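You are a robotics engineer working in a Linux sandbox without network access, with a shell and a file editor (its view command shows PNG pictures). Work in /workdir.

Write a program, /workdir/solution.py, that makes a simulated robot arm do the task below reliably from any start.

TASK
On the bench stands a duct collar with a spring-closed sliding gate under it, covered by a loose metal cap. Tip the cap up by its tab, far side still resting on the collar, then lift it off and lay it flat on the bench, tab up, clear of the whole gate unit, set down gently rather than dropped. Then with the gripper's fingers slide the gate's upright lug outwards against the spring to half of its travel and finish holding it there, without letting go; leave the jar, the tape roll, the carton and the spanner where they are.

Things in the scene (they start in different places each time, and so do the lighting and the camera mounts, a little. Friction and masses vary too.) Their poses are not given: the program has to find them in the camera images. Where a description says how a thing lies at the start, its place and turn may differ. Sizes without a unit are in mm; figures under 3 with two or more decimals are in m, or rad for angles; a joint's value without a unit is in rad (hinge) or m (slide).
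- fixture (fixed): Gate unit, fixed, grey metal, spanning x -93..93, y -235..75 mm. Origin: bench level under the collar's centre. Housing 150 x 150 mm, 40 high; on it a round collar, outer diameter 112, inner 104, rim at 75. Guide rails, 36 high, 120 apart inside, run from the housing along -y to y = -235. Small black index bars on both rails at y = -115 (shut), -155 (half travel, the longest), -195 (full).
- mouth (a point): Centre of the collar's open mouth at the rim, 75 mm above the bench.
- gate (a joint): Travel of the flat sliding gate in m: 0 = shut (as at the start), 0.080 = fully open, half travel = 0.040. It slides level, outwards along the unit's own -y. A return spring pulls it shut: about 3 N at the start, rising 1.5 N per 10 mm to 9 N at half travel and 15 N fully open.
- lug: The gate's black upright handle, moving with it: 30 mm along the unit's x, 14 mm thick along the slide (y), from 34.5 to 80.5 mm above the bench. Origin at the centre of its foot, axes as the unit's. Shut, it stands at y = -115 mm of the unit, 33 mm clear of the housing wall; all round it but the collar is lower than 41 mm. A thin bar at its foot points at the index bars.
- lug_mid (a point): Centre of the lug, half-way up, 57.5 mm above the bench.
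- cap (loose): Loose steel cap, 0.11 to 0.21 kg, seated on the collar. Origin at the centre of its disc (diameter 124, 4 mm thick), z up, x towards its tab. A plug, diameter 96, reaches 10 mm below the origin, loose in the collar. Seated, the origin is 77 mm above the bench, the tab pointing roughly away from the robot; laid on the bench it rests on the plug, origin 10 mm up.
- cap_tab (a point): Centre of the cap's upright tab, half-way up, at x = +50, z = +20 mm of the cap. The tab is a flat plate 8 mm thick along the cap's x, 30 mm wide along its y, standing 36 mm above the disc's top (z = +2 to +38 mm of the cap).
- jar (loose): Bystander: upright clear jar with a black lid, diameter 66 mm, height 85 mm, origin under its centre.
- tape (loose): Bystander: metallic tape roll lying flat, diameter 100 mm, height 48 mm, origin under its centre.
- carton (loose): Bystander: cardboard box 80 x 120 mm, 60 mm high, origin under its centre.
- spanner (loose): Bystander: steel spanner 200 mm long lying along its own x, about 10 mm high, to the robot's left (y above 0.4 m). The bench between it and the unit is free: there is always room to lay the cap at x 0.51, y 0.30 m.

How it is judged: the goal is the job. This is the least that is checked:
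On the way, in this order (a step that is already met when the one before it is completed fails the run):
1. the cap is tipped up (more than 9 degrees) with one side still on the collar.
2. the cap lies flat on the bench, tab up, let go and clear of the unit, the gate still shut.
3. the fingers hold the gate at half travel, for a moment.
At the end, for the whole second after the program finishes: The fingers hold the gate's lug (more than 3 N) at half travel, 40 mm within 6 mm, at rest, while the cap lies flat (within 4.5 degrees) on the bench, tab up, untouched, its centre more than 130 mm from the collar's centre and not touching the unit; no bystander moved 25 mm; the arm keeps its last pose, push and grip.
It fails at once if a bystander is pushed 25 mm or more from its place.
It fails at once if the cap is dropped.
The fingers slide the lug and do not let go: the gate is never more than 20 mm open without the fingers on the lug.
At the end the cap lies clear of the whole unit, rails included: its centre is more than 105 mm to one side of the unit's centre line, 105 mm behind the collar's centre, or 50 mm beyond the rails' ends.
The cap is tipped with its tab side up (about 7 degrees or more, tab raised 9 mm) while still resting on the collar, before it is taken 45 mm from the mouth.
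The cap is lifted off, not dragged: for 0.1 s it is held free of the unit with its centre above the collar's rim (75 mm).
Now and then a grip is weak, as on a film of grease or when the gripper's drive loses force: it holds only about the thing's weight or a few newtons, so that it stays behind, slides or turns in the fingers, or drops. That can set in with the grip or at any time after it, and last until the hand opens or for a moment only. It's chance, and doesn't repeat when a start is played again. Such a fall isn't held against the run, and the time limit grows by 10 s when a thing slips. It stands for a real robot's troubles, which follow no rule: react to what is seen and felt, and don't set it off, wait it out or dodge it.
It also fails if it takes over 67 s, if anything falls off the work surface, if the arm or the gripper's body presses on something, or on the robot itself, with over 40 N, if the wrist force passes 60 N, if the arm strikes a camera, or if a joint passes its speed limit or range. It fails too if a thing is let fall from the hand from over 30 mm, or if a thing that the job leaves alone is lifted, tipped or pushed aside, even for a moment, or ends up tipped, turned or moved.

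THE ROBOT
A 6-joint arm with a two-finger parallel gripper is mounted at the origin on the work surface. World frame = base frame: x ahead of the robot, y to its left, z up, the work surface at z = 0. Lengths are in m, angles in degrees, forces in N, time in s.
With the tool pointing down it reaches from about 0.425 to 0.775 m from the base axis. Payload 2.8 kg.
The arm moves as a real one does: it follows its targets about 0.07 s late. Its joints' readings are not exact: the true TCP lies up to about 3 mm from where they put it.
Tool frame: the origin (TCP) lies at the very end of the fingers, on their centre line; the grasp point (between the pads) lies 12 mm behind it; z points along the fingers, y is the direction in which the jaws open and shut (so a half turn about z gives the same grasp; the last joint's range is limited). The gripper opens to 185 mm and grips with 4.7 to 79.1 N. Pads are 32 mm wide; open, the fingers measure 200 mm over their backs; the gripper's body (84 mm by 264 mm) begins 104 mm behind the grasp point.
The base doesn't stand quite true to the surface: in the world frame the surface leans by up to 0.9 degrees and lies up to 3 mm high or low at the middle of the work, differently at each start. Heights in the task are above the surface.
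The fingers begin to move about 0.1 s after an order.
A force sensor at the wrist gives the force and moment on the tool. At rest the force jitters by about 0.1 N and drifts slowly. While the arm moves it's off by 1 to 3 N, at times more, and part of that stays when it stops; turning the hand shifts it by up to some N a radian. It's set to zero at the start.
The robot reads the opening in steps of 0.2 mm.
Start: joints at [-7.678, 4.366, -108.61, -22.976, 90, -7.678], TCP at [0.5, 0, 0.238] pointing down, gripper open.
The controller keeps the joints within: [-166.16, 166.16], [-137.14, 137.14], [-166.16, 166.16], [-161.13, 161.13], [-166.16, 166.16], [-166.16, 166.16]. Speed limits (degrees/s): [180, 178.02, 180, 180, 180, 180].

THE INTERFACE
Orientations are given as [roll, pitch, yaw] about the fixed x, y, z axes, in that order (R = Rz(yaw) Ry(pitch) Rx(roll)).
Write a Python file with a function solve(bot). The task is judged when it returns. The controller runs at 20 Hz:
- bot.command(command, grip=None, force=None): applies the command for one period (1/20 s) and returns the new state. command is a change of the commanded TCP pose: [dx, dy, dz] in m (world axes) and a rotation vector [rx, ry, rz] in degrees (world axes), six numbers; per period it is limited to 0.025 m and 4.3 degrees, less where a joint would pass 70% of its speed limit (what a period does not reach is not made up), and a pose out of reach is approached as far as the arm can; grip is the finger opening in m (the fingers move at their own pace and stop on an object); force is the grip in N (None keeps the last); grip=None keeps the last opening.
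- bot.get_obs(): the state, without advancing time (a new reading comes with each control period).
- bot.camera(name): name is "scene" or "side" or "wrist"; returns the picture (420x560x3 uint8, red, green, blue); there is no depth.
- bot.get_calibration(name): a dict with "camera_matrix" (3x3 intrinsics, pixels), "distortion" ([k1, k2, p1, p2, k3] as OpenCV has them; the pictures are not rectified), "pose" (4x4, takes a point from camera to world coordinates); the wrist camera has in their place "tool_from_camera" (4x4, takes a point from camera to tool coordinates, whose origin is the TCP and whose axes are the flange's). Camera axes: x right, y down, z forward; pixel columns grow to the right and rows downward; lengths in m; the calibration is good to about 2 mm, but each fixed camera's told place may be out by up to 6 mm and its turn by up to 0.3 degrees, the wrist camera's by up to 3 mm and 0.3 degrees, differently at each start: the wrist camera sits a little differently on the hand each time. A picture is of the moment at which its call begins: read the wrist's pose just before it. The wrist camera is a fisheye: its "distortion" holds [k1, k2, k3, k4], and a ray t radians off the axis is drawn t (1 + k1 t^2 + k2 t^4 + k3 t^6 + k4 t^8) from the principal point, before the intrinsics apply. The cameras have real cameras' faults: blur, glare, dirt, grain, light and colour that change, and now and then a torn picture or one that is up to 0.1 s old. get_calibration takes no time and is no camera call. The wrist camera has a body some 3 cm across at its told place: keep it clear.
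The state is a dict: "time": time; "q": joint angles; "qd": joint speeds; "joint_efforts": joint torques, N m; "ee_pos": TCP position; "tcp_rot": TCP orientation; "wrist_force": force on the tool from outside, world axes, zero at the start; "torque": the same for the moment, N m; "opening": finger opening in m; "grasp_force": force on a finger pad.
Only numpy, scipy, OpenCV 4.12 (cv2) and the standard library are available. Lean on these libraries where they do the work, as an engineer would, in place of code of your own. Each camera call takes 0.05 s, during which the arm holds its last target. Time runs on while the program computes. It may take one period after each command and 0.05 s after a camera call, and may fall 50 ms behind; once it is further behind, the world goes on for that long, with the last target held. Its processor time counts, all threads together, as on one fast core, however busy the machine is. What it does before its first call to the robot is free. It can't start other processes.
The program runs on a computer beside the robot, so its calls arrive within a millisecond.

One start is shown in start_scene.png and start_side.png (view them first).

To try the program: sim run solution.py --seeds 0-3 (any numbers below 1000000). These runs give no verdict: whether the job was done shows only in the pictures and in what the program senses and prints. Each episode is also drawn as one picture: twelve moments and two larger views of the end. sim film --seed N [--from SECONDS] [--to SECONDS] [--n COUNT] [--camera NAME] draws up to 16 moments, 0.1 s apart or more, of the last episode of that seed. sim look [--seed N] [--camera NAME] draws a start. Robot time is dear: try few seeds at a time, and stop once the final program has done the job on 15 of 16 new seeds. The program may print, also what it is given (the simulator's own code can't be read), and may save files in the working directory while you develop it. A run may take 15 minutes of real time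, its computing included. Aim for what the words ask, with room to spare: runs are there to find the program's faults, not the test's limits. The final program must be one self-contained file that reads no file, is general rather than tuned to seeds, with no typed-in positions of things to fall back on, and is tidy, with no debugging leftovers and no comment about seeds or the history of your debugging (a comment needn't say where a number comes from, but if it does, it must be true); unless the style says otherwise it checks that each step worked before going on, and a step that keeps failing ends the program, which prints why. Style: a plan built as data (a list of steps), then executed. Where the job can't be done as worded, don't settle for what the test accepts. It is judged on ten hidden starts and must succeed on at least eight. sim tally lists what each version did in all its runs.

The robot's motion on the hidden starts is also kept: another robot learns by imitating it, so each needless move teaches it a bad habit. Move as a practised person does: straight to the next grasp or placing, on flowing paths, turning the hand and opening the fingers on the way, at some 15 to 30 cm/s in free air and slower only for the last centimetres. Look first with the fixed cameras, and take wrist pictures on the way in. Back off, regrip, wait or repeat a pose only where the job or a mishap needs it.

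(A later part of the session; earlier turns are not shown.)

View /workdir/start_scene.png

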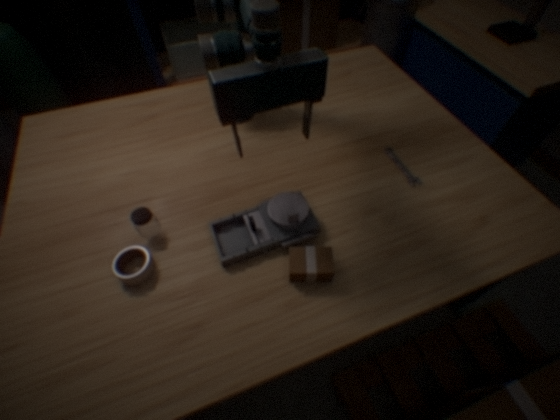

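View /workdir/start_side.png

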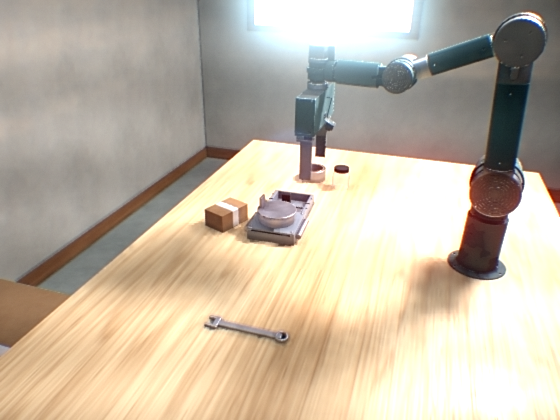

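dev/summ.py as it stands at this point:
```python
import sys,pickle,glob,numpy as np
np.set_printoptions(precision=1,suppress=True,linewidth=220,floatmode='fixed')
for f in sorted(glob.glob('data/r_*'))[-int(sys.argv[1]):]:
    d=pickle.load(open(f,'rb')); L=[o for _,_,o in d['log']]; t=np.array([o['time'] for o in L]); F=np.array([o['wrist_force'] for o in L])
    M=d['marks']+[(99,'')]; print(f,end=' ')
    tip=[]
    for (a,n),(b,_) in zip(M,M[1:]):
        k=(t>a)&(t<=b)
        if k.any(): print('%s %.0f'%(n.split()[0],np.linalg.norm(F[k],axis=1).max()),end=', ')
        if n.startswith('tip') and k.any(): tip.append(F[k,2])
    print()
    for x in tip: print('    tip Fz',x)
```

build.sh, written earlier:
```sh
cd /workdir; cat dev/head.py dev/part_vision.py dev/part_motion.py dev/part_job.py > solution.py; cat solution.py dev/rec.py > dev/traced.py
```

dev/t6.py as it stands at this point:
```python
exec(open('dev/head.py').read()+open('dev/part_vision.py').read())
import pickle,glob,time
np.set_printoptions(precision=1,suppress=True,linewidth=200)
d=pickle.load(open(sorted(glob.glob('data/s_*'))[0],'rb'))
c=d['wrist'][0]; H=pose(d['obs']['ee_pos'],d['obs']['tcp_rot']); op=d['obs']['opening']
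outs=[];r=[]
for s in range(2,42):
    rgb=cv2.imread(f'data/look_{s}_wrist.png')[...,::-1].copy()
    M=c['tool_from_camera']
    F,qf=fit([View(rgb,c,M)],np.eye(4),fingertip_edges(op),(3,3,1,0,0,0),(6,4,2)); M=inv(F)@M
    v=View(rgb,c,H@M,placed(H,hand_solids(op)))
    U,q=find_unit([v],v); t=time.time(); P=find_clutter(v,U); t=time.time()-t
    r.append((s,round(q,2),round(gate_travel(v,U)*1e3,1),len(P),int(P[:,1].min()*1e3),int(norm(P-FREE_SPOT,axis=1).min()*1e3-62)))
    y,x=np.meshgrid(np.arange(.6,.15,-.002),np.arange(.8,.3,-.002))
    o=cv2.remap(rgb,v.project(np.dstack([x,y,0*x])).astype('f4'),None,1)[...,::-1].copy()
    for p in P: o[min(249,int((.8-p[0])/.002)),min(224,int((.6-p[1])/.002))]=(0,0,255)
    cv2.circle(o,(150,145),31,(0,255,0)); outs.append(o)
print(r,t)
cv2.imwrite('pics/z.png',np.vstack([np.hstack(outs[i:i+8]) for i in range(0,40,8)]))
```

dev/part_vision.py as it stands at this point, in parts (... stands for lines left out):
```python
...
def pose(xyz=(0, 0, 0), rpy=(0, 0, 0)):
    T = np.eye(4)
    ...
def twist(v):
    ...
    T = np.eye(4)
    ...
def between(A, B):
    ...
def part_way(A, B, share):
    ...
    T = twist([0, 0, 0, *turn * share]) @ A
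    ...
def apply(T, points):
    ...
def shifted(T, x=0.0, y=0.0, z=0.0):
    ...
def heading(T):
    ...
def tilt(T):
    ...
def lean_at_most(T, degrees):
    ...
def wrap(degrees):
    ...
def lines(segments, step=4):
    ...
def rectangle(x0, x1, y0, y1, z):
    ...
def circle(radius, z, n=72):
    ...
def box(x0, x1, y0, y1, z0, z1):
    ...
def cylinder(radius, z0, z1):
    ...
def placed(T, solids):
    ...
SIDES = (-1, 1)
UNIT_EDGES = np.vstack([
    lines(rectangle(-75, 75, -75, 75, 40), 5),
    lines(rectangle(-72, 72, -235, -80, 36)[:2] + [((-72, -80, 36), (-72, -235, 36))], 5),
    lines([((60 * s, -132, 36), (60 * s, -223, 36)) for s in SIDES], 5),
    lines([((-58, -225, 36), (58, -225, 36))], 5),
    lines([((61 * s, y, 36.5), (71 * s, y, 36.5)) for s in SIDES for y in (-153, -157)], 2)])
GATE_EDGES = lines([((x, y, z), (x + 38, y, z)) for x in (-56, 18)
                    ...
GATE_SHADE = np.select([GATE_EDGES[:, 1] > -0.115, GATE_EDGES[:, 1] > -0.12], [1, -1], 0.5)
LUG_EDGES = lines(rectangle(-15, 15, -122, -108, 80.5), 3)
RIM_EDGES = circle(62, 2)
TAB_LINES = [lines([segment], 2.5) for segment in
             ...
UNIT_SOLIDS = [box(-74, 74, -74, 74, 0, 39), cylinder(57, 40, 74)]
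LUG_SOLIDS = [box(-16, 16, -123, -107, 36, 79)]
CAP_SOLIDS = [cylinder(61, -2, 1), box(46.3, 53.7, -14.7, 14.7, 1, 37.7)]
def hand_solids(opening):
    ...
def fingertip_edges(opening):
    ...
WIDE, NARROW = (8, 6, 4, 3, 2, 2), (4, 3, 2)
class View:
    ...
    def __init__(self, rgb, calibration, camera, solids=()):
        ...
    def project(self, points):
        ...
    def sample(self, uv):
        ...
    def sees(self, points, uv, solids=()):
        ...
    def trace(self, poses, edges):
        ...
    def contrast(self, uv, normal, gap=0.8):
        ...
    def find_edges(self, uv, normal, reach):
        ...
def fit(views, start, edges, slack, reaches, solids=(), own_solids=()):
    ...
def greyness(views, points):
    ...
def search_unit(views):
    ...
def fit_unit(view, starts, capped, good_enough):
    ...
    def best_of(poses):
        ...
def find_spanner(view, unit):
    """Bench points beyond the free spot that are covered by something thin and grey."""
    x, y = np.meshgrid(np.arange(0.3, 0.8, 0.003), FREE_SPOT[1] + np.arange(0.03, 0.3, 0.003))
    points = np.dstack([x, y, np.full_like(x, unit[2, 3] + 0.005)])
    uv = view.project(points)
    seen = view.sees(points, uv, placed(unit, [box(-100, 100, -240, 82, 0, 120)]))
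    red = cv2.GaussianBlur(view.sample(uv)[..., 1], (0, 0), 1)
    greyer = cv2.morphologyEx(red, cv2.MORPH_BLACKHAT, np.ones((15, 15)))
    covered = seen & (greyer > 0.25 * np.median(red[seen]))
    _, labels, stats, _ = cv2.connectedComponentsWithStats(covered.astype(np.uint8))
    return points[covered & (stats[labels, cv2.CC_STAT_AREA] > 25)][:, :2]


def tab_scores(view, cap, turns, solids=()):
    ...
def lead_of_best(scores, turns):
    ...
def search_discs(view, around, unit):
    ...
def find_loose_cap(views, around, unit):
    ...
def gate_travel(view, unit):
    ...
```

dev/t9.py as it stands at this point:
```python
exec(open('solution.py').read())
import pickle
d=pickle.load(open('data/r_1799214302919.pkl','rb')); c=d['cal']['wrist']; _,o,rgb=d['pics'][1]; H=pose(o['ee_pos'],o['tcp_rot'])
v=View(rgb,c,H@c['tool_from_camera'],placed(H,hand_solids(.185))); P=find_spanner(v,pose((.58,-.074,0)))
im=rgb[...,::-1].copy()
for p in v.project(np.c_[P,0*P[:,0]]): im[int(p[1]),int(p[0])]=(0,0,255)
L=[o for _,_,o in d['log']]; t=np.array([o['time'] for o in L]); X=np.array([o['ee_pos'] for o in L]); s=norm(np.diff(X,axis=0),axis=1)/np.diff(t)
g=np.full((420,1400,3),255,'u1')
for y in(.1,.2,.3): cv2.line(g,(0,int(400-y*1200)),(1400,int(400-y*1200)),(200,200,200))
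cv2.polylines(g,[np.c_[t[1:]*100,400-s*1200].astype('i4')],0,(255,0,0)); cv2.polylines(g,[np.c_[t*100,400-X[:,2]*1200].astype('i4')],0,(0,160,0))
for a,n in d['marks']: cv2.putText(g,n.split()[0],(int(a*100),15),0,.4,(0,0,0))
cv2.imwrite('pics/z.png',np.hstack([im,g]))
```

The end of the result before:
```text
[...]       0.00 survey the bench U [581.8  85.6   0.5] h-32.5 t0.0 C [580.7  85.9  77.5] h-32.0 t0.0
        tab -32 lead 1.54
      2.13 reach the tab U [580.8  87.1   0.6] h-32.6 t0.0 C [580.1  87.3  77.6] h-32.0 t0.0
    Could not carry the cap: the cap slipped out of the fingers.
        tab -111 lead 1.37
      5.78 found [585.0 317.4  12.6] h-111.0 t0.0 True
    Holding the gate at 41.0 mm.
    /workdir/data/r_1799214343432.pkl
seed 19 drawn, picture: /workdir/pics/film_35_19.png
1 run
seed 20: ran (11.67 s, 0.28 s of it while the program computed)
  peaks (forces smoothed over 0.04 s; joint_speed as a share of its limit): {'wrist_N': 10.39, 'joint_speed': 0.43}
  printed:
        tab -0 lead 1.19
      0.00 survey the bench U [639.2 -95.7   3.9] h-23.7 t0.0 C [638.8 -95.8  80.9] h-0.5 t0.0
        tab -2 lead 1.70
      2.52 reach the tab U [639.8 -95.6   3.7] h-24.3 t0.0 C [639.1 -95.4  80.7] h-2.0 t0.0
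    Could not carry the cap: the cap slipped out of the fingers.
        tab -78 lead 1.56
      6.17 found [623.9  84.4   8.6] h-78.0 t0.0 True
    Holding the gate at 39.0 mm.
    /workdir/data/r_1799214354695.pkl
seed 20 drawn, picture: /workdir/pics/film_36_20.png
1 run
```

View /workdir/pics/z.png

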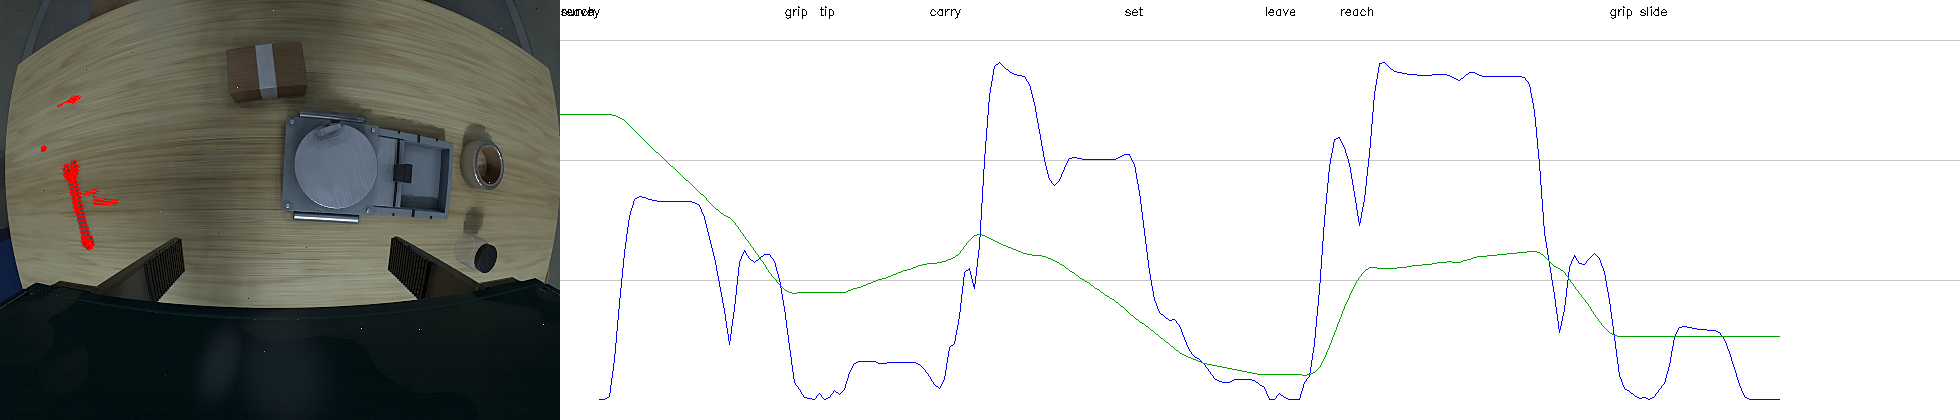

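```bash
cd /workdir; python3 - <<'E'
exec(open('dev/ed.py').read())
edit('dev/part_vision.py','(greyer > 0.25 * np.median(red[seen]))','(greyer > 0.5 * np.percentile(greyer[seen], 99))')
s=open('dev/t6.py').read().replace("U,q=find_unit([v],v)","U,q=fit_unit(v,search_unit([v]),True,.85)").replace('find_clutter','find_spanner').replace("round(q,2),round(gate_travel(v,U)*1e3,1),","float(round(q,2)),");open('dev/t6.py','w').write(s)
E
sh dev/build.sh; python3 dev/t6.py; cp pics/z.png pics/z2.png; python3 dev/t9.py
(cat dev/traced.py; cat <<'E'
def _stage():
    st=PLAN[4]; n=[0]
    def a(job,**k):
        n[0]+=1; keep=job.spot
        if n[0]==1: job.spot=apply(job.unit,(0.01,0.124,0))[:2]
        st.action(job,**k); job.spot=keep
    PLAN[4]=st._replace(action=a)
_stage()
E
) > dev/lean.py; sim run dev/lean.py --seeds 21-23 | grep -v " unit \["; python3 dev/summ.py 3 | grep -v Fz
```

View /workdir/pics/z2.png

```text
[(2, 0.94, 570, 444, 85), (3, 0.87, 514, 423, 67), (4, 0.86, 456, 495, 133), (5, 0.88, 498, 423, 67), (6, 0.9, 526, 456, 94), (7, 0.89, 433, 414, 75), (8, 0.87, 497, 420, 59), (9, 0.87, 527, 399, 53), (10, 0.9, 459, 459, 97), (11, 0.85, 472, 462, 100), (12, 0.8, 443, 375, 17), (13, 0.89, 510, 396, 38), (14, 0.84, 538, 480, 118), (15, 0.85, 486, 402, 41), (16, 0.86, 490, 462, 101), (17, 0.84, 493, 435, 87), (18, 0.89, 530, 402, 61), (19, 0.88, 490, 390, 41), (20, 0.87, 483, 450, 88), (21, 0.85, 416, 426, 96), (22, 0.9, 475, 384, 27), (23, 0.87, 466, 432, 75), (24, 0.89, 446, 480, 120), (25, 0.89, 479, 396, 34), (26, 0.9, 531, 378, 30), (27, 0.77, 530, 468, 121), (28, 0.87, 490, 375, 15), (29, 0.8, 498, 393, 34), (30, 0.89, 455, 375, 13), (31, 0.85, 480, 423, 61), (32, 0.85, 517, 471, 113), (33, 0.87, 450, 423, 67), (34, 0.83, 483, 411, 65), (35, 0.9, 490, 399, 39), (36, 0.86, 526, 447, 91), (37, 0.85, 448, 417, 55), (38, 0.85, 479, 420, 67), (39, 0.91, 507, 399, 37), (40, 0.89, 500, 399, 56), (41, 0.84, 464, 435, 82)] 0.009270906448364258
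seed 21: ran (19.44 s, 0.54 s of it while the program computed)
  peaks (forces smoothed over 0.04 s; joint_speed as a share of its limit): {'wrist_N': 27.47, 'joint_speed': 0.45}
  printed:
        tab -26 lead 1.33
      0.00 survey the bench U [536.5 -39.4   4.1] h-9.7 t0.0 C [537.4 -37.7  81.1] h-26.0 t0.0
        tab -26 lead 1.48
      2.18 reach the tab U [537.0 -37.9   3.5] h-9.8 t0.0 C [537.7 -36.9  80.5] h-26.0 t0.0
    Could not leave the cap: the cap does not lie flat and clear.
        tab -82 lead 1.81
        tab -81 lead 1.63
      7.73 found [582.6  81.7  26.3] h-78.2 t20.1 False
      9.49 reach the tab U [537.0 -37.9   3.5] h-9.8 t0.0 C [582.6  81.7  26.3] h-78.2 t20.1
      14.04 leave the cap U [537.0 -37.9   3.5] h-9.8 t0.0 C [509.8 300.6  10.0] h-87.6 t0.0
    Holding the gate at 40.0 mm.
    /workdir/data/r_1799214408952.pkl
seed 22: ran (19.92 s, 0.57 s of it while the program computed)
  peaks (forces smoothed over 0.04 s; joint_speed as a share of its limit): {'wrist_N': 10.64, 'joint_speed': 0.41}
  printed:
        tab 28 lead 1.56
      0.00 survey the bench U [580.6 -17.0  -1.3] h11.9 t0.0 C [580.2 -15.5  75.7] h28.0 t0.0
        tab 26 lead 1.80
      2.20 reach the tab U [580.6 -15.9  -1.2] h11.8 t0.0 C [579.8 -14.4  75.8] h26.5 t0.0
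    Could not leave the cap: the cap does not lie flat and clear.
        tab 82 lead 1.32
        tab 66 lead 1.62
      8.01 found [564.8 106.6  22.9] h64.5 t19.3 False
      9.72 reach the tab U [580.6 -15.9  -1.2] h11.8 t0.0 C [564.8 106.6  22.9] h64.5 t19.3
      14.17 leave the cap U [580.6 -15.9  -1.2] h11.8 t0.0 C [510.8 300.7   7.7] h81.6 t0.1
    Holding the gate at 40.5 mm.
    /workdir/data/r_1799214409361.pkl
seed 23: ran (18.92 s, 0.57 s of it while the program computed)
  peaks (forces smoothed over 0.04 s; joint_speed as a share of its limit): {'wrist_N': 25.33, 'joint_speed': 0.46}
  printed:
        tab -4 lead 1.97
      0.00 survey the bench U [549.9 103.6   2.8] h8.7 t0.0 C [549.7 105.1  79.8] h-3.5 t0.0
        tab -5 lead 1.86
      2.54 reach the tab U [550.7 105.1   3.3] h8.5 t0.0 C [550.2 106.1  80.3] h-5.0 t0.0
    Could not leave the cap: the cap does not lie flat and clear.
        tab -63 lead 2.16
        tab -64 lead 1.70
      8.21 found [563.1 236.3  26.0] h-63.1 t19.0 False
      9.97 reach the tab U [550.7 105.1   3.3] h8.5 t0.0 C [563.1 236.3  26.0] h-63.1 t19.0
      14.02 leave the cap U [550.7 105.1   3.3] h8.5 t0.0 C [511.5 299.8  10.2] h-71.4 t0.0
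    Holding the gate at 40.0 mm.
    /workdir/data/r_1799214408372.pkl
seed 21 drawn, picture: /workdir/pics/film_39_21.png
seed 22 drawn, picture: /workdir/pics/film_39_22.png
seed 23 drawn, picture: /workdir/pics/film_39_23.png
3 run
data/r_1799214408372.pkl reach 4, grip 3, tip 6, carry 5, set 29, leave 4, RECOVER 4, reach 4, grip 1, carry 5, set 10, leave 6, reach 4, grip 4, slide 26, 
data/r_1799214408952.pkl reach 2, grip 3, tip 5, carry 5, set 19, leave 5, RECOVER 3, reach 4, grip 1, carry 7, set 8, leave 7, reach 4, grip 4, slide 28, 
data/r_1799214409361.pkl reach 2, grip 2, tip 5, carry 4, set 13, leave 10, RECOVER 3, reach 3, grip 2, carry 11, set 12, leave 7, reach 4, grip 3, slide 11,
```

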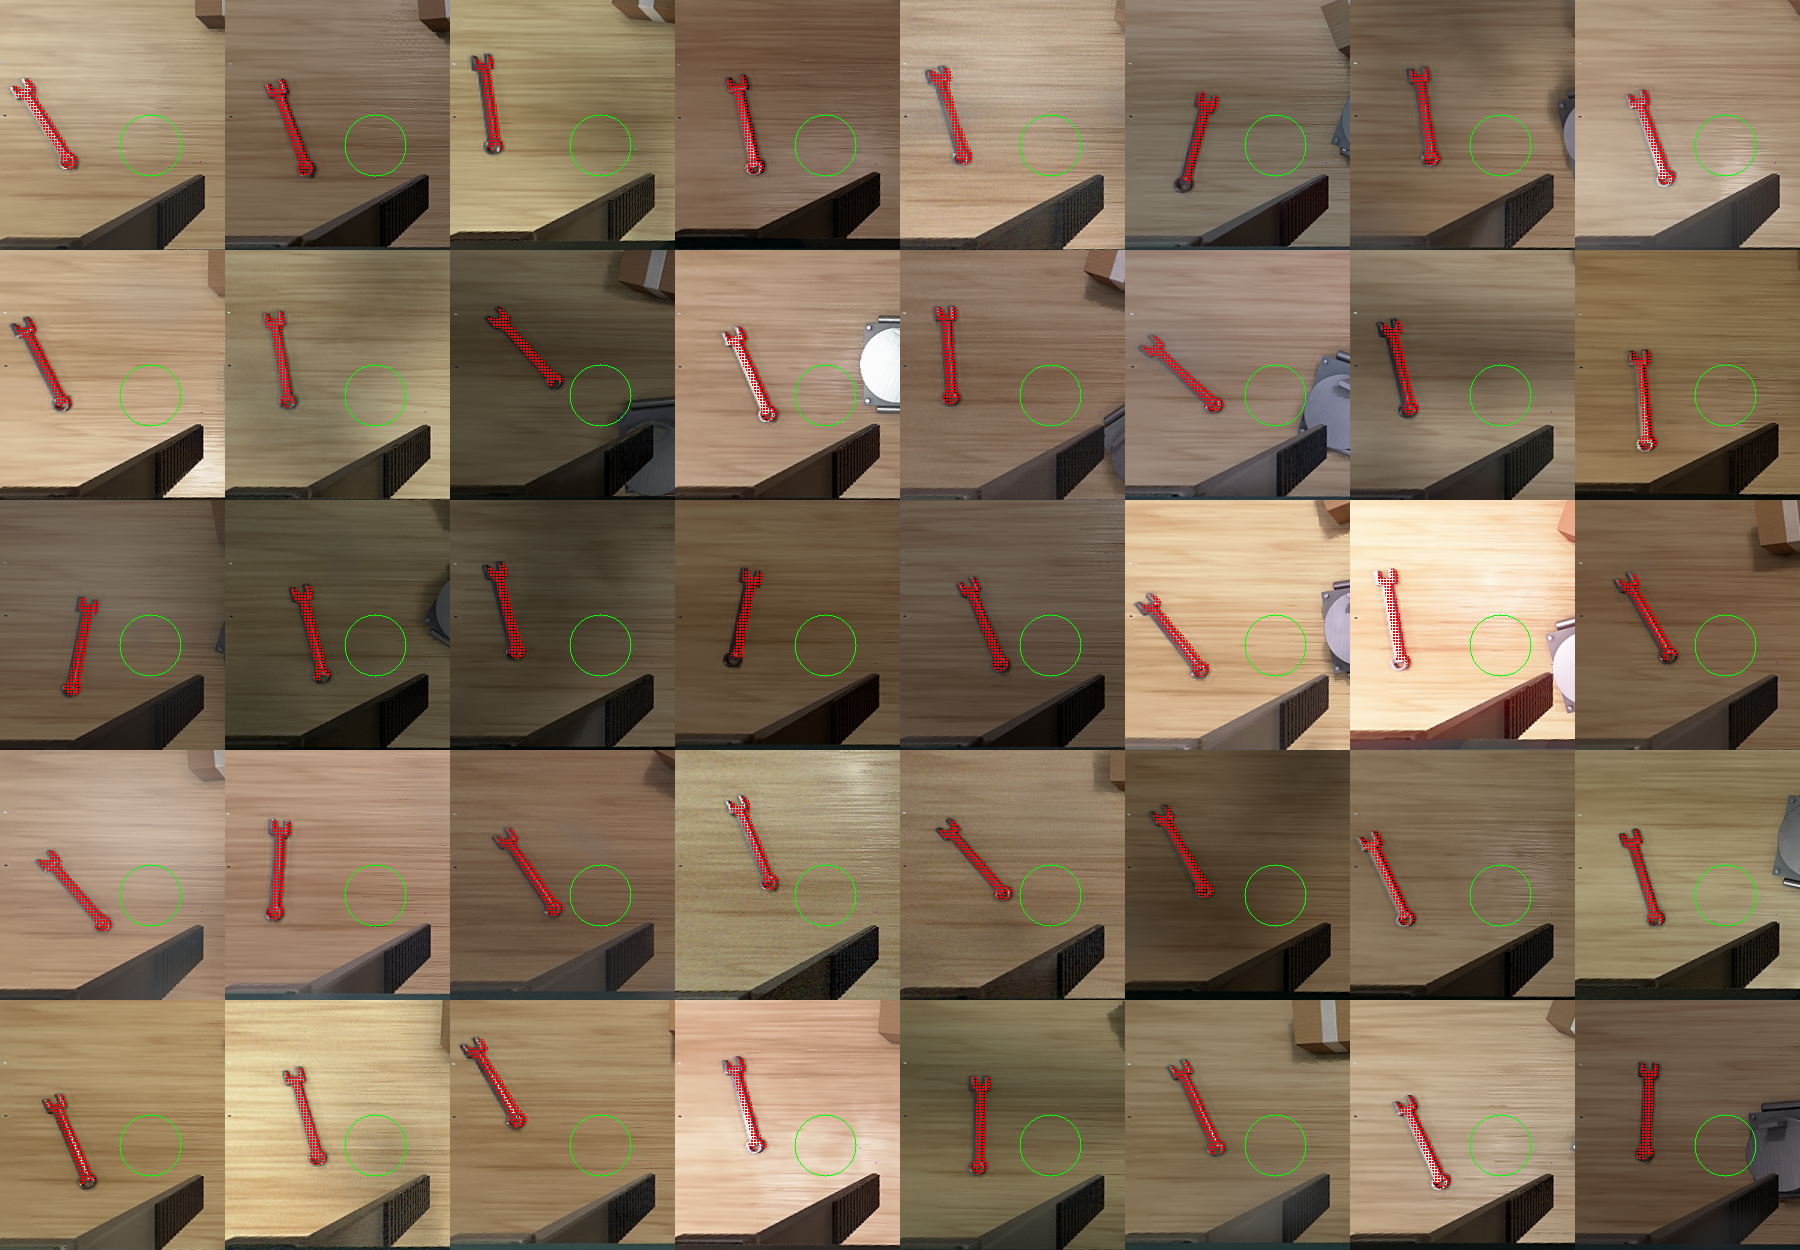

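```bash
cd /workdir; sed -n '1,30p' solution.py; cat dev/part_motion.py dev/part_job.py; python3 -m pyflakes solution.py; awk 'length>110' solution.py; wc -l solution.py
```

```text
"""Tip the cap off the duct collar, lay it on the bench, then hold the gate at half travel.

The unit is found by its grey footprint in the fixed scene camera, and edge models of the unit,
the cap and the gate are then fitted to wrist pictures. Contacts are felt with the wrist sensor.
The job itself is the list PLAN at the end of the file. Units: m, degrees, N, s.
"""
from collections import Counter, deque, namedtuple
from contextlib import suppress
from itertools import chain, count

import cv2
import numpy as np
from numpy.linalg import inv, norm
from scipy.spatial.transform import Rotation

MM = 1e-3
PERIOD = 0.05
FAST, NEAR, SLIDE, TOUCH = 0.27, 0.12, 0.06, 0.016   # speeds: free air, close in, gate, set-down
TURN_RATE = 72
JAWS_OPEN = 0.042
CAP_SQUEEZE, LUG_SQUEEZE = 25, 14
TIP_TIME = 0.9
TIP_PRESS = 3.0, 6.0                                 # band for the cap's push on the collar
FREE_SPOT = np.array([0.51, 0.30])                   # bench that the task keeps free for the cap
HALF_TRAVEL = 0.040
ARM_FLEX = 0.0015                                    # lost to the spring's pull on the arm
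TRIES = 4


# ---------------------------------------------------------------- geometry
# ---------------------------------------------------------------- motion

class StepFailed(Exception):
    pass


def require(condition, otherwise):
    if not condition:
        raise StepFailed(otherwise)


class Arm:
    """A lead pose runs along straight legs and the arm gets its running mean, so that paths flow."""

    BLEND = np.hanning(9)[1:-1]

    def __init__(self, bot):
        self.bot = bot
        self.state = bot.get_obs()
        self.target = self.hand
        self.trail = deque([self.target] * len(self.BLEND), maxlen=len(self.BLEND))
        self.grip = self.squeeze = None
        self.weak_for = 0   # periods for which the pads have pressed much less than ordered
        self.past = deque([(self.state["time"], self.hand)], maxlen=6)

    @property
    def hand(self):
        return pose(self.state["ee_pos"], self.state["tcp_rot"])

    @property
    def force(self):
        return np.array(self.state["wrist_force"])

    @property
    def opening(self):
        return self.state["opening"]

    @property
    def lead(self):
        return self.trail[-1]

    def tick(self, lead=None):
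        """One control period."""
        self.trail.append(self.lead if lead is None else lead)
        trail, last = np.array(self.trail), self.target
        self.target = np.eye(4)
        self.target[:3, 3] = np.average(trail[:, :3, 3], axis=0, weights=self.BLEND)
        self.target[:3, :3] = Rotation.from_matrix(trail[:, :3, :3]).mean(self.BLEND).as_matrix()
        shift, turn = between(last, self.target)
        self.state = self.bot.command([*shift, *np.degrees(turn)], self.grip, self.squeeze)
        self.past.append((self.state["time"], self.hand))
        weak = self.grip == 0 and self.state["grasp_force"] < 0.6 * self.squeeze
        self.weak_for = self.weak_for + 1 if weak else 0

    def hand_at(self, time):
        """Where the hand was a moment ago."""
        times, poses = zip(*self.past)
        index = np.interp(time, times, range(len(times)))
        earlier, later = poses[int(index)], poses[int(np.ceil(index))]
        return part_way(earlier, later, index % 1)

    def glide(self, goal, speed):
        """Lead to a pose, or to what a function returns each period; yields the periods gone by."""
        for period in count(1):
            T = goal() if callable(goal) else goal
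            shift, turn = between(self.lead, T)
            periods = max(norm(shift) / speed, np.degrees(norm(turn)) / TURN_RATE) / PERIOD
            self.tick(part_way(self.lead, T, 1 / max(periods, 1)))
            yield period
            if periods <= 1:
                return

    def wait(self, periods=len(BLEND)):
        """Keep the lead where it is; by default until the arm has caught up with it."""
        for period in range(periods):
            self.tick()
            yield period + 1

    def give(self, shift):
        """Shift the path at once, to yield to a force."""
        self.trail.extend([shifted(T, *shift) for T in self.trail])

    def halt(self):
        """Stop, taking back a few millimetres of the way that the hand has still to go."""
        behind = norm(between(self.target, self.hand)[0])
        self.trail.extend([part_way(self.target, self.hand, 0.006 / max(behind, 0.006))] * len(self.BLEND))
        self.tick()


def finish(*motions, watch=None):
    for _ in chain(*motions):
        if watch:
            watch()


# ---------------------------------------------------------------- the job

SEAT = pose((0, 0, 0.077))            # the seated cap, in the unit's frame
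TAB_GRIP = pose((0.05, 0, 0.011))     # where the fingertips go, in the cap's frame
LUG_GRIP = pose((0, -0.1165, 0.052))  # in the unit's: a little outwards, so as not to force the gate's stop
TAB_THICKNESS, LUG_THICKNESS = 0.008, 0.014
TAB_HEADINGS = np.arange(-80, 80.1, 1.5)


def clearance(unit, xy):
    """Gap between the unit's outline and a cap centred at xy."""
    x, y, _ = apply(inv(unit), [*xy, unit[2, 3]])
    return min(np.hypot(max(abs(x) - width, 0), max(front - y, y - back, 0))
               for width, front, back in ((0.075, -0.235, 0.075), (0.093, -0.056, 0.056))) - 0.062


def choose_spot(unit, spanner):
    """The place nearest the free spot that leaves the cap a margin to the unit and to the spanner."""
    def cost(spot):
        to_spanner = norm(spanner - spot, axis=1).min(initial=1) - 0.062
        return (norm(spot - FREE_SPOT) + 20 * max(0, 0.025 - clearance(unit, spot))
                + 10 * max(0, 0.025 - to_spanner))

    return min((FREE_SPOT + (x, -y) for x in np.arange(-0.04, 0.081, 0.01)
                for y in np.arange(0, 0.061, 0.01)), key=cost)


class Job:
    """What is known about the scene, and the actions that the plan is made of."""

    def __init__(self, bot):
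        self.bot, self.arm = bot, Arm(bot)
        self.wrist = bot.get_calibration("wrist")
        self.mount = np.array(self.wrist["tool_from_camera"])
        self.unit = self.cap = self.spot = None
        self.tab_votes = None     # evidence for the tab's heading, while the cap is untouched
        self.held = None          # the cap's pose in the tool frame
        self.cap_laid = False
        self.rest_force = np.zeros(3)

    # -- seeing

    def wrist_picture(self, still):
        """One picture or, when all is still, the median of three, which sheds grain and tears."""
        if not still:
            return self.bot.camera("wrist")
        a, b, c = (self.bot.camera("wrist") for _ in range(3))
        return np.maximum(np.minimum(a, b), np.minimum(np.maximum(a, b), c))

    def look(self, still=False):
        self.arm.state = self.bot.get_obs()
        hand = self.arm.hand
        return View(self.wrist_picture(still), self.wrist, hand @ self.mount,
                    placed(hand, hand_solids(self.arm.opening)))

    def see_unit(self, capped, still=False):
        """Take a picture and refine the unit's pose from it; returns the picture and its fit, if good.

        A picture can be up to 0.1 s old: it is given the age that agrees best with what is known.
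        """
        view = self.look(still)
        unit, quality = fit_unit(view, [self.unit], capped, good_enough=0.65)
        if quality < 0.55:
            return view, None

        def mismatch(lag):
            shift, turn = between(lag @ unit, self.unit)
            return np.hypot(norm(shift), 0.12 * turn[2])

        lags = [self.arm.hand_at(self.arm.state["time"] - age) @ inv(self.arm.hand)
                for age in np.linspace(0, 0.1, 9)]
        lag = min(lags, key=mismatch)
        view.camera = lag @ view.camera
        view.solids = [(to_solid @ inv(lag), solid) for to_solid, solid in view.solids]
        unit = lag @ unit
        self.unit = pose((*unit[:2, 3], (unit[2, 3] + self.unit[2, 3]) / 2), (0, 0, heading(unit)))
        return view, unit

    def see_seated_cap(self, view, unit):
        """Add a picture's evidence on the tab; returns whether its heading is now beyond doubt."""
        cap, quality = fit([view], unit @ SEAT, RIM_EDGES, (2, 2, 1, 0, 0, 0), NARROW)
        if quality > 0.5:
            self.tab_votes = self.tab_votes + tab_scores(view, cap, TAB_HEADINGS - heading(cap))
        else:
            cap = unit @ SEAT
        tab_heading, lead = lead_of_best(self.tab_votes, TAB_HEADINGS)
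        self.cap = pose((*cap[:2, 3], (self.unit @ SEAT)[2, 3]), (0, 0, tab_heading))
        return lead > 1.15

    def cap_is_on_collar(self):
        x, y, z = apply(inv(self.unit), self.cap[:3, 3])
        return np.hypot(x, y) < 0.03 and z > 0.07

    def cap_is_in_place(self):
        return (tilt(self.cap) < 3 and self.cap[2, 3] - self.unit[2, 3] < 0.02
                and clearance(self.unit, self.cap[:2, 3]) > 0.008)

    def hand_is_at_tab(self):
        return norm(apply(inv(self.cap @ TAB_GRIP), self.arm.lead[:3, 3])) < 0.003

    def hand_is_at_lug(self):
        return norm(between(self.arm.lead, self.lug_pose())[0]) < 0.004

    # -- feeling

    def watch_free(self):
        require(norm(self.arm.force - self.rest_force) < 15, "the hand met something")

    def watch_cap(self):
        require(self.arm.opening > TAB_THICKNESS / 2, "the cap slipped out of the fingers")
        require(norm(self.arm.force - self.rest_force) < 20, "the cap is caught on something")

    def watch_firm_cap(self):
        self.watch_cap()
        require(self.arm.weak_for < 2, "the grip has gone weak")

    def watch_lug(self):
        require(abs(self.arm.opening - LUG_THICKNESS) < 0.003, "the lug slipped in the fingers")
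        require(self.arm.weak_for < 2, "the grip has gone weak")
        require(norm(self.arm.force - self.rest_force) < 50, "the gate is stuck")

    def close_on(self, thickness, squeeze):
        arm = self.arm
        arm.grip, arm.squeeze = 0.0, squeeze
        for _ in arm.wait(12):
            if arm.opening > thickness + 0.012:
                self.rest_force = arm.force
            elif not arm.weak_for and arm.opening < thickness + 0.001:
                break
        require(abs(arm.opening - thickness) < 0.003, f"the fingers closed to {arm.opening / MM:.0f} mm")
        require(not arm.weak_for, "the grip is weak")

    def open_fingers(self):
        self.arm.grip = JAWS_OPEN
        for _ in self.arm.wait(12):
            if self.arm.opening > 0.02 and self.arm.state["grasp_force"] < 0.5:
                break

    def lower_until_touch(self, *legs):
        """Take the held cap down by legs of (depth, speed); returns whether it met something."""
        arm, recent = self.arm, deque(maxlen=12)
        for depth, speed in legs:
            for _ in arm.glide(shifted(arm.lead, z=-depth), speed):
                recent.append(arm.force[2])
                if recent[-1] - np.median(recent) > 3 or recent[-1] - self.rest_force[2] > 4:
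                    arm.halt()
                    return True
                self.watch_cap()
        return False

    def jaw_turn(self, frame, choices):
        """Of the hand's turns about a frame's z, the one that is nearest and within the last joint's range."""
        now, joint = heading(self.arm.lead), self.arm.state["q"][5]

        def cost(turn):
            change = wrap(heading(frame) + turn - now)
            return abs(change) + 360 * (abs(joint - change) > 135)

        return pose(rpy=(180, 0, min(choices, key=cost)))

    def descend(self, goal, height, correct):
        """Come down on goal() from above, letting correct() refine it from a picture on the way."""
        def funnel():
            T = goal()
            aside = norm(apply(inv(T), self.arm.target[:3, 3])[:2])
            return T @ pose((0, 0, -height * (corrected and aside > 0.008)))

        corrected = False
        finish(self.arm.glide(goal() @ pose((0, 0, -height)), FAST),
               self.arm.glide(goal() @ pose((0, 0, -height + 0.025)), NEAR), watch=self.watch_free)
        correct()
        corrected = True
        while norm(between(self.arm.lead, goal())[0]) > 1e-4:
            finish(self.arm.glide(funnel, NEAR), watch=self.watch_free)
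        finish(self.arm.wait(4), watch=self.watch_free)

    # -- steps

    def survey(self):
        arm, fixed = self.arm, self.bot.get_calibration("scene")
        hand = placed(arm.hand, hand_solids(arm.opening))
        scene = View(self.bot.camera("scene"), fixed, np.array(fixed["pose"]), hand)
        rgb = self.wrist_picture(still=True)
        error, quality = fit([View(rgb, self.wrist, self.mount)], np.eye(4),
                             fingertip_edges(arm.opening), (3, 3, 1, 0, 0, 0), (6, 4, 2))
        if quality > 0.7:
            self.mount = inv(error) @ self.mount
        wrist = View(rgb, self.wrist, arm.hand @ self.mount, hand)
        self.unit, quality = fit_unit(wrist, search_unit([scene, wrist]), True, good_enough=0.85)
        require(quality > 0.6, "the gate unit cannot be made out")
        self.spot = choose_spot(self.unit, find_spanner(wrist, self.unit))
        self.tab_votes = np.cos(np.radians(TAB_HEADINGS))   # a faint preference for pointing away
        self.see_seated_cap(wrist, self.unit)
        self.unit = pose(self.unit[:3, 3], (0, 0, heading(self.unit)))

    def reach_tab(self, hover):
        def correct():
            if self.tab_votes is None:
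                return
            for _ in range(TRIES):
                view, unit = self.see_unit(capped=True)
                if unit is not None and self.see_seated_cap(view, unit):
                    return
                finish(self.arm.wait(4))
            raise StepFailed("the tab cannot be made out")

        self.arm.grip = JAWS_OPEN
        turn = self.jaw_turn(self.cap, (-90, 90))
        self.descend(lambda: lean_at_most(self.cap @ TAB_GRIP, 25) @ turn, hover, correct)

    def grip_tab(self):
        self.tab_votes = None
        self.close_on(TAB_THICKNESS, CAP_SQUEEZE)
        self.held = inv(self.arm.lead) @ self.cap

    def tip_cap(self, angle):
        """Swing the cap up about the far side of the rim, pressing that side lightly on the collar."""
        arm = self.arm
        start = arm.lead
        hinge = pose(apply(self.unit, (0, 0, 0.075)), (0, 0, heading(self.cap))) @ pose((-0.056, 0, 0))
        periods, sink, pressed = round(TIP_TIME / PERIOD), 0.0, deque(maxlen=3)

        def swung(share):
            return shifted(hinge @ pose(rpy=(0, -angle * share, 0)) @ inv(hinge) @ start,
                           z=-sink - 0.002 * share)

        try:
            for period in range(1, periods + 25):
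                arm.tick(swung(min(1, period / periods)))
                self.watch_firm_cap()
                pressed.append(arm.force[2] - self.rest_force[2])
                if period > 4:
                    more = np.clip(0.1 * (np.clip(pressed[-1], *TIP_PRESS) - pressed[-1]), -0.4, 0.4) * MM
                    sink += more
                    arm.give((0, 0, -more))
                if period >= periods + 4 and min(pressed) > 1:
                    break
            require(min(pressed) > 1 and abs(sink) < 0.008, "the cap's far side is not on the collar")
            require(arm.opening < TAB_THICKNESS + 0.001, "the cap has not tipped with the fingers")
        except StepFailed:
            if arm.opening > TAB_THICKNESS / 2:
                for period in reversed(range(min(period, periods))):
                    sink *= period / (period + 1)
                    arm.tick(swung(period / periods))
                    if arm.force[2] - self.rest_force[2] > 9:
                        arm.grip = JAWS_OPEN
                finish(arm.wait(3))
            raise

    def carry_cap(self, lift):
        """Straight up out of the collar, over the unit, and down towards the free spot."""
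        arm, bench, spot = self.arm, self.unit[2, 3], self.spot
        turn = 0.5 * wrap(heading(self.lug_pose()) - heading(arm.lead))
        laid = pose((*spot, bench + 0.010), (0, 0, heading(arm.lead @ self.held) + turn))
        way = np.linspace((arm.lead @ self.held)[:2, 3], spot, 30)
        clear = next((i for i, p in enumerate(way) if clearance(self.unit, p) > 0.01), len(way) - 1)
        over = pose((*way[clear], bench + 0.105), (0, 0, heading(laid) - turn * (1 - clear / len(way))))
        raised = shifted(arm.lead, z=max(lift, bench + 0.108 - (arm.lead @ self.held)[2, 3]))
        finish(arm.glide(raised, NEAR), watch=self.watch_firm_cap)
        finish(arm.glide(over @ inv(self.held), FAST),
               arm.glide(shifted(laid, z=0.04) @ inv(self.held), 0.2), watch=self.watch_cap)
        self.cap = laid

    def set_cap_down(self):
        touched = self.lower_until_touch((0.02, 0.08), (0.012, 0.04), (0.022, TOUCH))
        require(touched, "the cap did not meet the bench")

    def leave_cap(self):
        self.open_fingers()
        self.cap, quality = fit([self.look()], self.cap, RIM_EDGES, (4, 4, 5, 0.5, 0.5, 0), WIDE)
        require(quality > 0.5 and self.cap_is_in_place(), "the cap does not lie flat and clear")
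        self.rest_force = self.arm.force
        finish(self.arm.glide(shifted(self.arm.lead, z=0.085), 0.2), watch=self.watch_free)
        self.cap_laid = True

    def lug_pose(self):
        return self.unit @ LUG_GRIP @ self.jaw_turn(self.unit, (0, 180))

    def reach_lug(self, hover):
        self.arm.grip = JAWS_OPEN
        self.descend(self.lug_pose, hover, lambda: self.see_unit(capped=False))

    def grip_lug(self):
        self.close_on(LUG_THICKNESS, LUG_SQUEEZE)

    def push_lug(self, distance):
        goal = shifted(self.arm.lead, *-self.unit[:3, 1] * distance)
        finish(self.arm.glide(goal, SLIDE), self.arm.wait(9), watch=self.watch_lug)

    def slide_gate(self, travel):
        self.push_lug(travel + ARM_FLEX)
        for _ in range(TRIES):
            view, unit = self.see_unit(capped=False, still=True)
            if unit is None:
                continue
            short = travel - gate_travel(view, unit)
            require(abs(short) < 0.012, "the gate did not follow the fingers")
            if abs(short) < 0.0025:
                finish(self.arm.wait(2), watch=self.watch_lug)
                print(f"Holding the gate at {(travel - short) / MM:.1f} mm.")
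                return
            self.push_lug(short)
        raise StepFailed("the gate's travel cannot be confirmed")

    # -- recoveries

    def look_from_above(self):
        """Bring the wrist camera over the place where the unit seems to be."""
        x, y, _ = apply(self.unit, (0, -0.08, 0))
        finish(self.arm.glide(pose((np.clip(x - 0.03, 0.43, 0.65), y, 0.28), (180, 0, 0)), FAST),
               self.arm.wait(9))

    def find_cap_again(self):
        """Put down whatever is still held, rise, and look for the cap, from two places if need be."""
        arm = self.arm
        arm.halt()
        around = (self.cap if self.held is None else arm.hand @ self.held)[:2, 3]
        if self.held is not None and arm.grip == 0 and arm.opening > TAB_THICKNESS / 2:
            with suppress(StepFailed):
                self.lower_until_touch((0.12, 0.035))
        self.open_fingers()
        self.held = self.tab_votes = None
        above = pose((*around, self.unit[2, 3] + 0.19), (180, 0, heading(arm.lead)))
        finish(arm.glide(arm.lead @ pose((0, 0, -0.035)), NEAR))
        views = []
        for side in (0.04, -0.05):
            finish(arm.glide(above @ pose((-0.03, side, 0)), FAST), arm.wait(9))
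            views.append(self.look(still=True))
            cap, quality = find_loose_cap(views, around, self.unit)
            if quality > 0.55:
                self.cap = cap
                seated = tilt(cap) < 1 and norm(between(cap, self.unit @ SEAT)[0]) < 0.005
                if quality > 0.7 and (seated or self.cap_is_in_place()):
                    break
        require(quality > 0.55, "the cap cannot be found tab up")
        self.rest_force = arm.force
        self.cap_laid = self.cap_is_in_place()

    def release_tab(self):
        """Open the fingers for a fresh grip; if the tab is not between them, look for it."""
        if TAB_THICKNESS / 2 < self.arm.opening and self.hand_is_at_tab():
            self.open_fingers()
            self.held = None
        else:
            self.find_cap_again()

    def release_lug(self):
        """Let the gate run shut against the fingers, and only then let go; rise if the lug was missed."""
        arm = self.arm
        arm.halt()
        if arm.grip == 0:
            back = apply(inv(self.unit), arm.lead[:3, 3])[1] - LUG_GRIP[1, 3]
            finish(arm.glide(shifted(arm.lead, *-self.unit[:3, 1] * back), SLIDE), arm.wait(5))
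        gripped = arm.grip == 0 and arm.opening > LUG_THICKNESS / 2
        self.open_fingers()
        if not gripped:
            finish(arm.glide(shifted(arm.lead, z=0.05), NEAR))


# ---------------------------------------------------------------- the plan

Step = namedtuple("Step", "name action settings needed recovery resume_at")


def always(job):
    return True


def cap_not_laid(job):
    return not job.cap_laid


def away_from_tab(job):
    return not job.cap_laid and not job.hand_is_at_tab()


def cap_on_collar(job):
    return not job.cap_laid and job.cap_is_on_collar()


def away_from_lug(job):
    return not job.hand_is_at_lug()


LOOK_AGAIN = Job.look_from_above, "survey the bench"
FIND_CAP = Job.find_cap_again, "reach the tab"
REGRIP_TAB = Job.release_tab, "reach the tab"
REGRIP_LUG = Job.release_lug, "reach the lug"
PLAN = [
    Step("survey the bench", Job.survey, {}, always, *LOOK_AGAIN),
    Step("reach the tab", Job.reach_tab, {"hover": 0.075}, away_from_tab, *FIND_CAP),
    Step("grip the tab", Job.grip_tab, {}, cap_not_laid, *REGRIP_TAB),
    Step("tip the cap", Job.tip_cap, {"angle": 16}, cap_on_collar, *REGRIP_TAB),
    Step("carry the cap", Job.carry_cap, {"lift": 0.025}, cap_not_laid, *FIND_CAP),
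    Step("set the cap down", Job.set_cap_down, {}, cap_not_laid, *FIND_CAP),
    Step("leave the cap", Job.leave_cap, {}, cap_not_laid, *FIND_CAP),
    Step("reach the lug", Job.reach_lug, {"hover": 0.07}, away_from_lug, *REGRIP_LUG),
    Step("grip the lug", Job.grip_lug, {}, always, *REGRIP_LUG),
    Step("slide the gate", Job.slide_gate, {"travel": HALF_TRAVEL}, always, *REGRIP_LUG),
]


def solve(bot):
    job, failures, index = Job(bot), Counter(), 0
    recovery = None
    while index < len(PLAN):
        step = PLAN[index]
        try:
            if recovery:
                recovery(job)
                recovery = None
            if step.needed(job):
                step.action(job, **step.settings)
            index += 1
        except StepFailed as reason:
            failures[step.name] += 1
            print(f"Could not {step.name}: {reason}.")
            if failures[step.name] >= TRIES:
                job.arm.halt()
                print(f"Giving up after {TRIES} tries.")
                return
            recovery = step.recovery
            index = [s.name for s in PLAN].index(step.resume_at)
    """The unit's pose and the fit's quality; if that is not good enough, neighbouring starts are tried too."""
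        """Of the hand's turns about a frame's z, the one that is nearest and within the last joint's range."""
914 solution.py
```

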